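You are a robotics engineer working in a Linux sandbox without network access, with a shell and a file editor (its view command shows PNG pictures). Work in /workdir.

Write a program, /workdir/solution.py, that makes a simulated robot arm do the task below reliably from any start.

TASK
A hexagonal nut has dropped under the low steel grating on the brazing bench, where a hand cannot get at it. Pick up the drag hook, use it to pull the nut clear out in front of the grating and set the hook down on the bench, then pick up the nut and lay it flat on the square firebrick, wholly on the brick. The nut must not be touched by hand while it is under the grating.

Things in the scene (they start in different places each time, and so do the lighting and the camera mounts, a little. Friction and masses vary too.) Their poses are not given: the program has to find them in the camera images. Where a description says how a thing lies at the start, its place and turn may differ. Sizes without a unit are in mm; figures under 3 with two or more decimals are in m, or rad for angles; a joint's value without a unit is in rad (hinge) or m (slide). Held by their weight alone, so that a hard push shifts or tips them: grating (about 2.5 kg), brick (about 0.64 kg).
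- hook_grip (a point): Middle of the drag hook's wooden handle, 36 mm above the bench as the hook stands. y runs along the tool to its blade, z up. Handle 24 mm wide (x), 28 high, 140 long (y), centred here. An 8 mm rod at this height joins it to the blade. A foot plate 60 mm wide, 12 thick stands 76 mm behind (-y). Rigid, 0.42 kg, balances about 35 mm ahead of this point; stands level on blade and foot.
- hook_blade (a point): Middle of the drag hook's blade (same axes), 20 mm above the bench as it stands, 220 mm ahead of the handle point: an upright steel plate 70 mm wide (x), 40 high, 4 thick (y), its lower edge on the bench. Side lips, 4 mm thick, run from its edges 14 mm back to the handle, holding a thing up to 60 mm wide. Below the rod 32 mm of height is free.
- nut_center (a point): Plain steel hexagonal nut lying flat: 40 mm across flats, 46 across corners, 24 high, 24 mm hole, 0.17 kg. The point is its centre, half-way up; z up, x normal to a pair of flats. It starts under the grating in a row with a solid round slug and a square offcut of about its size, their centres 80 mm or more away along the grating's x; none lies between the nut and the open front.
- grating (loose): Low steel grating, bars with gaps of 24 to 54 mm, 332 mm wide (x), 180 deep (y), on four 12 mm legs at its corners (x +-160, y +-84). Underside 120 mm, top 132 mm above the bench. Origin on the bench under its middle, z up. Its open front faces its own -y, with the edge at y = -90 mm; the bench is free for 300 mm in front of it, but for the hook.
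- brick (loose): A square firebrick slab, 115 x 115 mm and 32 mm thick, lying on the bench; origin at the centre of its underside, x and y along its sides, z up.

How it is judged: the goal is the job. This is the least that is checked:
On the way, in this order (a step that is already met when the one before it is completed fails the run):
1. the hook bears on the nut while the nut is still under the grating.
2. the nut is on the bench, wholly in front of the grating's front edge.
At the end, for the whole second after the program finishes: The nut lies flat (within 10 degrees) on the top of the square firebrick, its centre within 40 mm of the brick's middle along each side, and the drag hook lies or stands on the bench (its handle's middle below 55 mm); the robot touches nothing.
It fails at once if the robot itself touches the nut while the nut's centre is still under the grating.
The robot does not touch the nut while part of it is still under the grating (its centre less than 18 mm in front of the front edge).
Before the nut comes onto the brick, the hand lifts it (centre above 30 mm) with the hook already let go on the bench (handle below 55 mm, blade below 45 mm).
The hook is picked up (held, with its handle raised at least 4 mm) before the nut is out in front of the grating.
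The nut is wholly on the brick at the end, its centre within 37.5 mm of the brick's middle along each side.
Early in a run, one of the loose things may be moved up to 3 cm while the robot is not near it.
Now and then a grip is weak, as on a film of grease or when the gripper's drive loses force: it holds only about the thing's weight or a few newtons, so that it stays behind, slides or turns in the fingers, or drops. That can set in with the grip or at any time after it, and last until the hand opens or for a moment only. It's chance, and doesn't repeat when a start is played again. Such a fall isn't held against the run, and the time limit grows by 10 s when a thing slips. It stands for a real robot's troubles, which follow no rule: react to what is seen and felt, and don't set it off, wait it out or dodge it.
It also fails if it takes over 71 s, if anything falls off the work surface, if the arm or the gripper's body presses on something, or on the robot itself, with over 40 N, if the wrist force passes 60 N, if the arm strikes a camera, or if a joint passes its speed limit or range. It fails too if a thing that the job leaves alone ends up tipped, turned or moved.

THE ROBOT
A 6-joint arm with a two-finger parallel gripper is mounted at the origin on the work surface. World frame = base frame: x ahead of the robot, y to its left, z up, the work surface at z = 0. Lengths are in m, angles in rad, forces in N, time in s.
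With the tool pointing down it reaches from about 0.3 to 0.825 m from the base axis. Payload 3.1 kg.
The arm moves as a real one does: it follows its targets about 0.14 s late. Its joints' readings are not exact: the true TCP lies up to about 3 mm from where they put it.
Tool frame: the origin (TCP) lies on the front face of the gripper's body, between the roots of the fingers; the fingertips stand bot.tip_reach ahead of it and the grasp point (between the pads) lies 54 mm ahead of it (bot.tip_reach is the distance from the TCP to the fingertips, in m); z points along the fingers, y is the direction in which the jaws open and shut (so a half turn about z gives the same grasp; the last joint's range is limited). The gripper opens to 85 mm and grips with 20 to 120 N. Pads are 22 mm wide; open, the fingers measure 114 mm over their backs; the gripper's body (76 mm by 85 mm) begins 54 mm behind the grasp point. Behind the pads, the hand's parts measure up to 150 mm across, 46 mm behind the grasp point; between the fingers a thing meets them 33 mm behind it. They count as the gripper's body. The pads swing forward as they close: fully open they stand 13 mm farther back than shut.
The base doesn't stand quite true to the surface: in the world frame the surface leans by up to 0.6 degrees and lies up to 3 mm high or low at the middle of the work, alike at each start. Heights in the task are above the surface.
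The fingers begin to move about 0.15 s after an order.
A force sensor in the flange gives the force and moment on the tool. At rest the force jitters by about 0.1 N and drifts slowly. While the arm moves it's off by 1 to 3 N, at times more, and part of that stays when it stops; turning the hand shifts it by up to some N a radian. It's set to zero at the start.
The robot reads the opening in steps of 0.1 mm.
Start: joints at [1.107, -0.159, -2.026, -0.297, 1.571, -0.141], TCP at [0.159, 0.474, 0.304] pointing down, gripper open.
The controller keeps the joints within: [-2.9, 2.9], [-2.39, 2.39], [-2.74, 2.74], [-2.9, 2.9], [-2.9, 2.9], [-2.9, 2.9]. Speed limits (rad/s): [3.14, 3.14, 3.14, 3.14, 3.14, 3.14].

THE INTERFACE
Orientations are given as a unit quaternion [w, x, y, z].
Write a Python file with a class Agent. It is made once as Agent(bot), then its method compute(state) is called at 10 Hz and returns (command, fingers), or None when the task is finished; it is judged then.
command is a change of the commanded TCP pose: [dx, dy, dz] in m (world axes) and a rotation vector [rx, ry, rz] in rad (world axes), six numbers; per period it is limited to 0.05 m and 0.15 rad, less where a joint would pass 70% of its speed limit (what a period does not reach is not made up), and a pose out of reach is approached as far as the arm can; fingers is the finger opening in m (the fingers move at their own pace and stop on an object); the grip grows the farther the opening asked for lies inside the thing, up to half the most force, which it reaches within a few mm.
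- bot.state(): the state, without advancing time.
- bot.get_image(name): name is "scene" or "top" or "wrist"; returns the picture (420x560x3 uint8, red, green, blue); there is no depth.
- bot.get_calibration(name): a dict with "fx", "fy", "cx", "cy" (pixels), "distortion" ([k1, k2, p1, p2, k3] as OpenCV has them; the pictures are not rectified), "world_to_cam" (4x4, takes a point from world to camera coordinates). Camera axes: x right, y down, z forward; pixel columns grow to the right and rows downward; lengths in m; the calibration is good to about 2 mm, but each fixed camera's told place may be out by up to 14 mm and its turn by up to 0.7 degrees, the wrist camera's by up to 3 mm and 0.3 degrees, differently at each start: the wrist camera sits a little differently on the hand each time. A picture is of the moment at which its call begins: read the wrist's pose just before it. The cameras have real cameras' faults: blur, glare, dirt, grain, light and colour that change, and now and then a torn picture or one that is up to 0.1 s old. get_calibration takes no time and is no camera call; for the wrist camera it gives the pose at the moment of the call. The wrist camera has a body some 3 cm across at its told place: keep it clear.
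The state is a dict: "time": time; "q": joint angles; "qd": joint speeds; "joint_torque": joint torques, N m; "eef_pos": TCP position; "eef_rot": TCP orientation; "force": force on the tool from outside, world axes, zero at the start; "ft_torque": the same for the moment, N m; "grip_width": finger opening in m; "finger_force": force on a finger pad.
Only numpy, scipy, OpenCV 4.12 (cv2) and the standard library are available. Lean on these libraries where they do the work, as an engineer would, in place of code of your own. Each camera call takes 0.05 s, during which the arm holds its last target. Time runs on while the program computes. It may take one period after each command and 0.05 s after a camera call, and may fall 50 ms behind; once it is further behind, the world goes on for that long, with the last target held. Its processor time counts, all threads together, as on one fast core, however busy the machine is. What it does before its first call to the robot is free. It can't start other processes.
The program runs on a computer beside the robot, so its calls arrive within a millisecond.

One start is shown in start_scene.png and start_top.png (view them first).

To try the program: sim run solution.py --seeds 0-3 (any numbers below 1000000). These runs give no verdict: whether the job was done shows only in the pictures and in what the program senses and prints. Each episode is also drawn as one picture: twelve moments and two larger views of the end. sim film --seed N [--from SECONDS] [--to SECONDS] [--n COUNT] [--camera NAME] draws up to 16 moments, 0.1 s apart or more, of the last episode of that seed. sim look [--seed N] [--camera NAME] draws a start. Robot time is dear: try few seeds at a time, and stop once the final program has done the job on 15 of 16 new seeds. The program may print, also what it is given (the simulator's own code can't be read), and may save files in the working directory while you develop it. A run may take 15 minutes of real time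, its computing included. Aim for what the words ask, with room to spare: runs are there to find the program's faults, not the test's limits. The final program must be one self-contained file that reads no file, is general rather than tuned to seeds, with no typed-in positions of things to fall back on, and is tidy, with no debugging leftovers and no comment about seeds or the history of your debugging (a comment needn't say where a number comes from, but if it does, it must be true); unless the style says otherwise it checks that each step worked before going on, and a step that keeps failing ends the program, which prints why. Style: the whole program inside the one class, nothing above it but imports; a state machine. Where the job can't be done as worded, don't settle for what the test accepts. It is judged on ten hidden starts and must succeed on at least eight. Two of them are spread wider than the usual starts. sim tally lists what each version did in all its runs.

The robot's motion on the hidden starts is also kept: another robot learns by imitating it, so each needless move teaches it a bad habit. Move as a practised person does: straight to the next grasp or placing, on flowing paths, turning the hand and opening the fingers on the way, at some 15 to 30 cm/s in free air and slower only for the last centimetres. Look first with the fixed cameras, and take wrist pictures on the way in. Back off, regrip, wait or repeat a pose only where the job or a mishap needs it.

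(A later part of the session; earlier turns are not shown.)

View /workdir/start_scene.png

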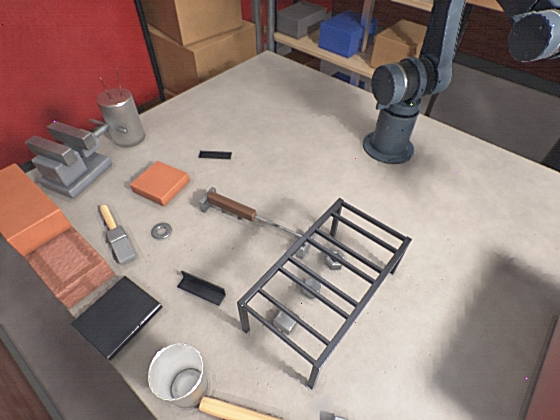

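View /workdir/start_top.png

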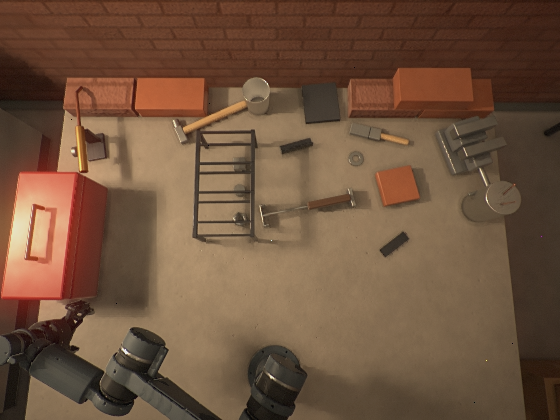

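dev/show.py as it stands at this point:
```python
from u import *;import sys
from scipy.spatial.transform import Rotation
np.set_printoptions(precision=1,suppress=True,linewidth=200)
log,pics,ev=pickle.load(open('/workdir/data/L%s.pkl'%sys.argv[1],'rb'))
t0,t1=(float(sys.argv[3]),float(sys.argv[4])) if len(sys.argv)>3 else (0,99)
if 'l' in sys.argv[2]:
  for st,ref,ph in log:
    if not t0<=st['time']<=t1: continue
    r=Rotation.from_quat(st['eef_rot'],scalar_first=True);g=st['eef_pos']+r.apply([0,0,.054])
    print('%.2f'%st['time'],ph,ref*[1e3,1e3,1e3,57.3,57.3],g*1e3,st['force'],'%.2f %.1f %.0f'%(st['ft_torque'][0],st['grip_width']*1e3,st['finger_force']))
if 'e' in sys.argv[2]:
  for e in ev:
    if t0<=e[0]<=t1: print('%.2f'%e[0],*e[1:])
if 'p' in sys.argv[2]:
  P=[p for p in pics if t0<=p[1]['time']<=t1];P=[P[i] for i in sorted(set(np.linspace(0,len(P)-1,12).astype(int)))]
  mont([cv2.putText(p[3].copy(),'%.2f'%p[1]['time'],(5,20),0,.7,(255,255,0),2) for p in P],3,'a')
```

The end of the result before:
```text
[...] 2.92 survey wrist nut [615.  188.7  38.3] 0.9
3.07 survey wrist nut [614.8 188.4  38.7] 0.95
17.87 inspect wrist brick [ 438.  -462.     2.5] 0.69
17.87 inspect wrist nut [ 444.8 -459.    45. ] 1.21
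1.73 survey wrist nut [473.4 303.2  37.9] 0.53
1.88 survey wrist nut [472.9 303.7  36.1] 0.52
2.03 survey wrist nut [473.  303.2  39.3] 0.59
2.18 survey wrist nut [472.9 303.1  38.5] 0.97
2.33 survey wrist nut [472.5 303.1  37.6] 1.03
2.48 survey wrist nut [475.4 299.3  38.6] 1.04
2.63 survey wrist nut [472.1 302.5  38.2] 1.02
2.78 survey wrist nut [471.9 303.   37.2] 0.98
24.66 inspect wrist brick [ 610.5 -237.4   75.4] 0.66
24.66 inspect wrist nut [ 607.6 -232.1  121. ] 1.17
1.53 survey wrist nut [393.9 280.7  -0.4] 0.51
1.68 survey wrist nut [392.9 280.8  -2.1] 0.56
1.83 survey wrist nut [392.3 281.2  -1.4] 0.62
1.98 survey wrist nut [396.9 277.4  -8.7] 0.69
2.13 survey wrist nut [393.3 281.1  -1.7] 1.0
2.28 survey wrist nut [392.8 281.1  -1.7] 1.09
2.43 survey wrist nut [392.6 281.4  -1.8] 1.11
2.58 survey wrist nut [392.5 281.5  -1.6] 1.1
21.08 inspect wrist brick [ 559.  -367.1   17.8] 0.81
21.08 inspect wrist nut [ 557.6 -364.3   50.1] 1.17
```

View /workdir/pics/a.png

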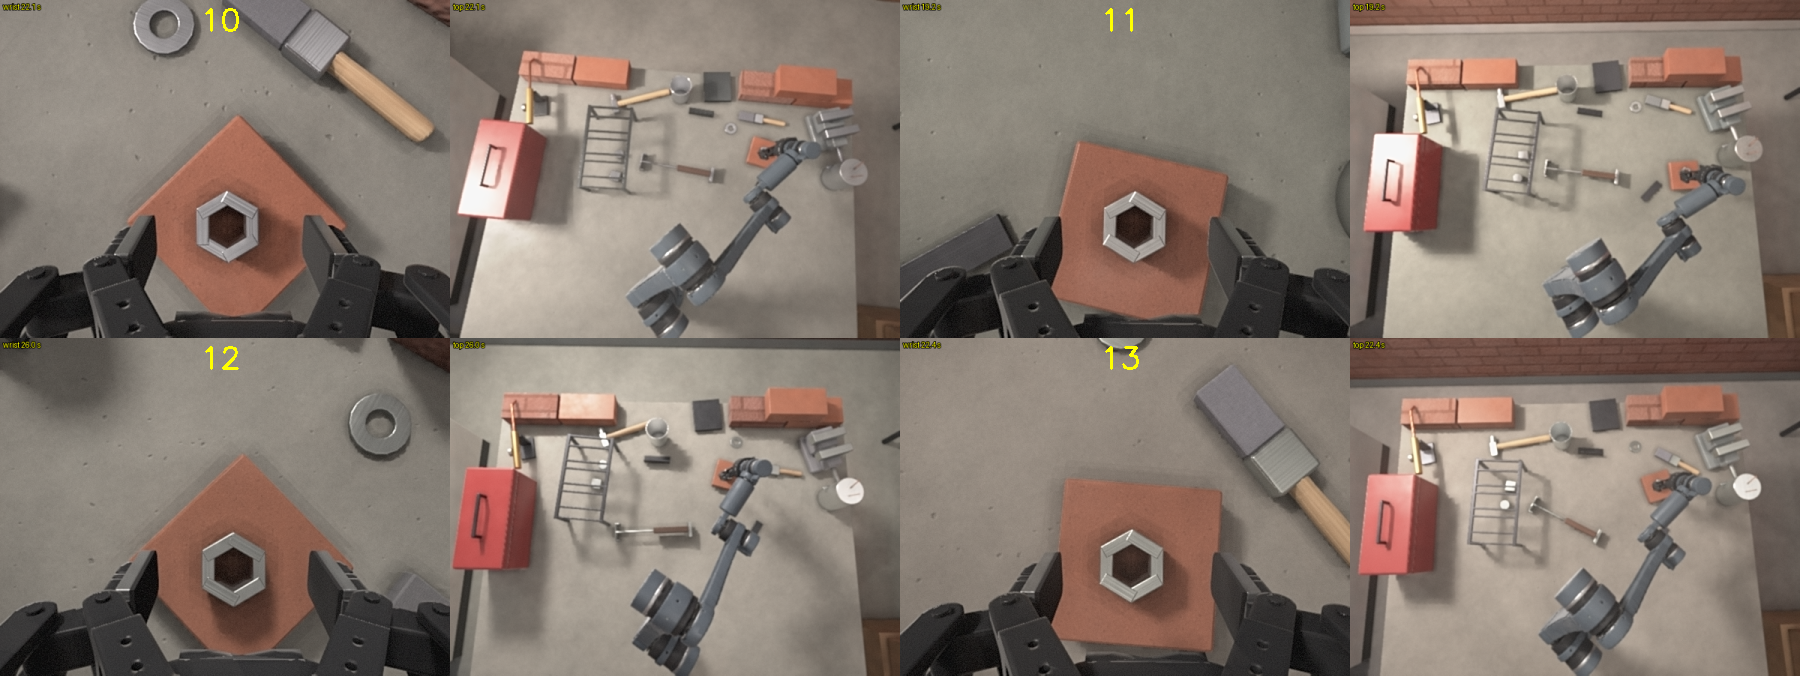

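```bash
cd /workdir; python3 dev/show.py 10 l 12.8 14.2; echo; python3 dev/show.py 12 l 4.5 6; echo; python3 dev/show.py 12 lp 18.6 24;python3 dev/show.py 12 e 20.3 21 | awk '$NF>0.5'
```

View /workdir/pics/a.png

```text
12.85 grip_nut [636.1 106.1  24.  -28.   20. ] [634.6 107.6  26.5] [0.5 0.2 0.1] -0.25 70.0 0
12.95 grip_nut [636.1 106.1  24.  -28.   20. ] [635.  107.5  24.5] [0.5 1.  0.4] -0.23 70.0 0
13.15 grip_nut [636.1 106.1  24.  -28.   20. ] [635.5 107.3  24.2] [0.1 1.1 0.4] -0.24 49.5 0
13.25 carry [636.1 106.1  27.3 -28.   20. ] [636.2 107.   24.8] [ 0.5 -1.3  3.4] -0.36 38.7 65
13.35 carry [636.1 106.1  37.  -28.   20. ] [636.2 107.   24.8] [-0.   0.8  2.5] -0.07 38.7 65
13.45 carry [636.1 106.   53.3 -28.   20. ] [635.6 107.   24.9] [ 0.4  0.5 -2.3] -0.35 38.7 65
13.55 carry [635.7 101.4  73.  -28.3  20. ] [635.9 107.   32.3] [ 0.5  0.6 -3.1] -0.36 39.4 27
13.65 carry [634.5  88.8  85.5 -29.1  20. ] [637.3 106.8  48.8] [ 0.3  1.2 -2.4] -0.25 39.4 23
13.75 carry [632.6  68.2  90.  -30.3  20. ] [637.6 102.8  67.3] [0.1 2.2 0. ] -0.15 38.7 3
13.85 seek_nut [631.6  57.1  91.6 -31.   20. ] [637.5  92.   82.6] [0.9 1.5 0.1] -0.14 22.9 0
13.95 seek_nut [631.5  56.4  97.8 -31.1  20. ] [635.5  74.3  89.1] [-0.1  1.3 -0.1] -0.21 6.8 0
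14.05 seek_nut [631.7  63.4 108.1 -30.6  20. ] [633.2  58.2  91.1] [-0.4  1.1 -1.1] -0.23 6.4 0
14.15 seek_nut [629.5  68.  126.6 -30.4  20. ] [632.1  53.4  96.1] [ 0.3  1.1 -1. ] -0.21 21.3 0

4.53 grip_hook [668.2 -10.7  36.   21.1  20. ] [668.3 -11.1  40.5] [-0.3 -0.5 -0.2] -0.22 62.0 0
4.63 grip_hook [668.2 -10.7  36.   21.1  20. ] [668.9  -9.6  38.3] [-0.2 -0.6 -0.4] -0.19 62.0 0
4.83 grip_hook [668.2 -10.7  36.   21.1  20. ] [669.1  -8.6  37.6] [ 0.1 -1.3  0.3] -0.19 41.3 0
4.93 insert [668.2 -10.7  39.3  21.1  20. ] [668.8  -7.9  37.4] [-4.6 -1.7  7.6] 0.24 26.6 29
5.08 insert [668.2 -10.7  49.   21.1  20. ] [669.5  -8.2  38. ] [-1.8 -0.5  3.8] 0.16 24.1 57
5.18 seek_hook [669.   -8.1  38.1  21.   20.3] [669.   -8.1  38.1] [ 2.7 -0.5  3.2] 0.02 24.0 57
5.28 seek_hook [669.   -8.1  38.1  21.   20.3] [666.   -9.   38.8] [-0.1 -0.3 -2.4] -0.38 24.0 57
5.38 seek_hook [669.   -8.1  38.1  21.   20.3] [665.8  -8.9  38.3] [-0.5 -0.4 -0.6] -0.20 30.0 0
5.48 seek_hook [669.   -8.1  41.4  21.   20.3] [666.6  -8.5  38.4] [-0.1 -0.7  0. ] -0.19 44.7 0
5.58 seek_hook [669.   -8.1  51.1  21.   20.3] [666.8  -8.2  38.1] [-0.  -0.7 -0.6] -0.20 59.6 0
5.68 seek_hook [669.   -8.1  67.3  21.   20.3] [667.4  -8.2  38.8] [ 0.5 -0.7 -0.9] -0.19 62.0 0
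5.78 seek_hook [669.1  -8.3  87.7  21.   20.3] [666.2  -8.   43.7] [-0.  -0.4 -1.5] -0.21 62.0 0
5.88 seek_hook [669.3  -8.8 102.8  21.   20.3] [667.5  -8.3  59.8] [ 1.  -0.9 -0.4] -0.20 62.0 0
5.98 seek_hook [669.9 -10.4 111.   21.   20.1] [668.5  -8.4  79.1] [-0.  -0.9 -0.2] -0.19 62.0 0

18.68 carry [ 599.1 -202.5   89.8  -62.2   20. ] [ 577.9 -140.9   90.2] [ 0.2  1.1 -1.9] -0.27 38.7 64
18.78 carry [ 605.7 -220.8   87.1  -63.5   20. ] [ 587.4 -167.2   90.1] [ 0.5  2.2 -2. ] -0.29 38.7 64
18.88 carry [ 609.1 -230.2   79.1  -64.2   20. ] [ 596.5 -191.7   90.1] [0.3 0.9 0.3] -0.21 40.6 0
18.98 carry [ 609.2 -230.3   67.6  -64.2   20. ] [ 603.5 -213.    88.7] [0.8 1.4 0.2] -0.22 40.7 0
19.08 carry [ 609.2 -230.3   61.   -64.2   20. ] [ 605.2 -228.7   81. ] [-1.  -0.9  0.4] -0.37 40.7 0
19.18 carry [ 609.2 -230.3   56.7  -64.2   20. ] [ 606.5 -230.6   70.4] [-1.5 -0.2  3.9] -0.61 34.9 5
19.28 seek_nut [ 609.2 -230.3   62.3  -64.2   20. ] [ 610.6 -234.9   70.5] [-4.2 -0.7 17.7] -0.20 20.4 32
19.38 seek_nut [ 609.1 -230.3   74.4  -64.2   20. ] [ 613.6 -235.5   71. ] [-2.3 -2.7 18.7] -0.32 5.3 12
19.48 seek_nut [ 607.4 -229.    92.8  -64.2   20. ] [ 613.  -235.2   70.8] [ 0.2 -3.  14.1] -0.49 6.4 6
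19.58 seek_nut [ 601.4 -224.1  116.6  -64.2   20. ] [ 609.7 -231.5   71.6] [ 1.   2.9 -1.8] -0.07 21.3 0
19.68 seek_nut [ 589.3 -214.6  141.   -64.2   20. ] [ 609.1 -228.    87.2] [ 0.3  0.9 -1.3] -0.28 36.3 0
19.78 seek_nut [ 575.5 -203.6  162.5  -64.2   20. ] [ 604.4 -223.7  109.5] [ 0.3  0.4 -1. ] -0.19 51.2 0
19.88 seek_nut [ 564.6 -195.   179.4  -64.2   20. ] [ 594.2 -217.5  134.1] [ 0.2  0.7 -0.6] -0.19 65.9 0
19.98 seek_nut [ 557.  -189.   191.3  -64.2   20. ] [ 581.9 -208.2  156.9] [0.6 1.5 0.3] -0.17 70.0 0
20.08 seek_nut [ 552.7 -185.5  198.1  -64.2   20. ] [ 571.2 -198.4  175.4] [0.1 2.5 1.2] -0.13 70.0 0
20.18 seek_nut [ 551.4 -184.6  200.   -64.2   20. ] [ 562.7 -191.7  188.9] [0.5 1.6 0.4] -0.18 70.0 0
20.28 seek_nut [ 551.4 -184.6  200.   -64.2   20. ] [ 557.4 -187.4  197.1] [0.3 1.5 0.6] -0.16 70.0 0
20.38 seek_nut [ 551.4 -184.6  200.   -64.2   20. ] [ 553.9 -185.3  199.6] [-0.2  1.4 -0. ] -0.19 70.0 0
20.48 reach_nut [ 553.9 -185.5  198.   -64.    20. ] [ 552.4 -184.4  199.8] [ 0.5  1.5 -0.2] -0.17 70.0 0
20.91 reach_nut [ 560.5 -188.   192.2  -63.5   20. ] [ 551.4 -183.9  199.9] [ 0.3  1.5 -0.5] -0.21 70.0 0
21.06 reach_nut [ 571.8 -192.3  182.4  -62.6   20. ] [ 551.6 -183.9  196.5] [-0.4  2.3  0.6] -0.15 70.0 0
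21.16 reach_nut [ 587.7 -198.3  168.5  -61.3   20. ] [ 557.  -187.2  191.6] [-0.9  2.   0.9] -0.17 70.0 0
21.26 reach_nut [ 607.6 -205.9  151.1  -59.8   20. ] [ 567.  -191.9  183.1] [-0.7  1.9  1. ] -0.17 70.0 0
21.36 reach_nut [ 625.3 -212.6  132.9  -58.4   20. ] [ 581.5 -197.6  170.5] [-1.2  2.4  0.9] -0.19 70.0 0
21.46 reach_nut [ 637.  -217.1  114.6  -57.4   20. ] [ 599.5 -204.6  154.4] [0.5 1.7 0.8] -0.19 70.0 0
21.56 reach_nut [ 641.8 -218.9   97.4  -57.1   20. ] [ 616.7 -211.3  136.6] [-0.7  0.8 -0.7] -0.21 70.0 0
21.66 reach_nut [ 642.  -219.    82.3  -57.    20. ] [ 629.4 -216.2  118.2] [-0.3  0.5  0.6] -0.21 70.0 0
21.76 reach_nut [ 642.  -219.    69.3  -57.    20. ] [ 636.2 -218.7  100.6] [-0.2  0.6 -0.5] -0.21 70.0 0
21.86 reach_nut [ 642. -219.   62.  -57.   20.] [ 638.3 -219.5   84.8] [0.7 0.8 0.2] -0.19 70.0 0
21.96 reach_nut [ 642.  -219.    57.1  -57.    20. ] [ 638.6 -219.5   71.3] [0.1 2.  0.7] -0.19 70.0 0
22.06 reach_nut [ 642. -219.   56.  -57.   20.] [ 639.7 -219.4   63.3] [ 0.2  1.6 -0.3] -0.21 70.0 0
22.16 grip_nut [ 642. -219.   56.  -57.   20.] [ 640.5 -219.2   58.4] [-0.4  1.5 -0.1] -0.20 70.0 0
22.26 grip_nut [ 642. -219.   56.  -57.   20.] [ 641.  -219.1   56.4] [-0.3  1.3 -0.1] -0.21 70.0 0
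22.46 grip_nut [ 642. -219.   56.  -57.   20.] [ 641.6 -218.9   56.2] [0.  1.3 0. ] -0.20 49.5 0
22.56 carry [ 642.  -219.    59.4  -57.    20. ] [ 641.9 -219.1   56.7] [-0.2 -0.3 -0.4] -0.38 38.6 64
22.66 carry [ 641.4 -219.2   69.   -57.1   20. ] [ 642.  -218.9   56.6] [-0.2  0.9  0.8] -0.16 38.6 64
22.76 carry [ 636.9 -220.8   83.6  -57.2   20. ] [ 641.5 -218.8   56.7] [-0.1  0.7 -2.3] -0.30 38.6 64
22.86 carry [ 625.7 -224.6   90.   -57.7   20. ] [ 641.  -218.5   63.5] [ 0.7  1.4 -4.4] -0.29 38.6 64
22.96 carry [ 612.7 -229.1   86.7  -58.2   20. ] [ 640.2 -219.1   80.1] [ 1.5  2.4 -1.1] -0.19 38.6 64
23.06 carry [ 609.2 -230.3   75.5  -58.4   20. ] [ 631.6 -222.3   88.5] [ 0.8  1.  -0.4] -0.22 38.6 64
23.16 carry [ 609.2 -230.3   65.3  -58.4   20. ] [ 619.6 -226.    86.3] [-0.8  1.1 -1.6] -0.28 38.6 64
23.26 carry [ 609.2 -230.3   59.2  -58.4   20. ] [ 612.7 -229.7   80.5] [ 0.1  1.5 -1.1] -0.26 38.6 64
23.36 carry [ 609.2 -230.3   56.   -58.4   20. ] [ 610.  -232.4   71.9] [-0.3  1.4 -2. ] -0.26 38.6 64
23.46 carry [ 609.2 -230.3   56.   -58.4   20. ] [ 608.4 -233.2   63.3] [-0.2  1.5 -2.3] -0.26 38.6 64
23.56 carry [ 609.2 -230.3   56.   -58.4   20. ] [ 608.1 -232.9   58.5] [ 0.2  1.6 -2.4] -0.26 38.6 64
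23.66 release_nut [ 609.2 -230.3   56.   -58.4   20. ] [ 608.1 -232.8   57. ] [-0.1  1.5 -2.2] -0.28 38.6 64
23.76 release_nut [ 609.2 -230.3   56.   -58.4   20. ] [ 608.2 -232.6   56.7] [ 0.3  1.5 -2.1] -0.26 38.6 64
23.86 release_nut [ 609.2 -230.3   56.   -58.4   20. ] [ 608.5 -232.1   56.8] [ 0.3  1.6 -0.3] -0.20 44.5 0
23.96 inspect [ 609.2 -230.3   59.3  -58.4   20. ] [ 609.  -231.2   56.9] [ 0.   1.4 -0.4] -0.19 59.1 0
20.48 seek_nut wrist nut [ 649.8 -224.2    0. ] 0.98
20.48 seek_nut wrist nut [ 649.2 -224.3    2.3] 0.81
20.48 seek_nut wrist nut [ 641.8 -218.8    0. ] 1.03
20.48 seek_nut wrist nut [ 642.  -219.     2.9] 1.07
20.48 seek_nut wrist nut [ 641.8 -219.1   32.9] 0.68
20.48 reach_nut wrist nut [ 642. -219.    3.] 1.15
20.91 reach_nut wrist nut [ 642.  -219.     2.9] 1.14
```

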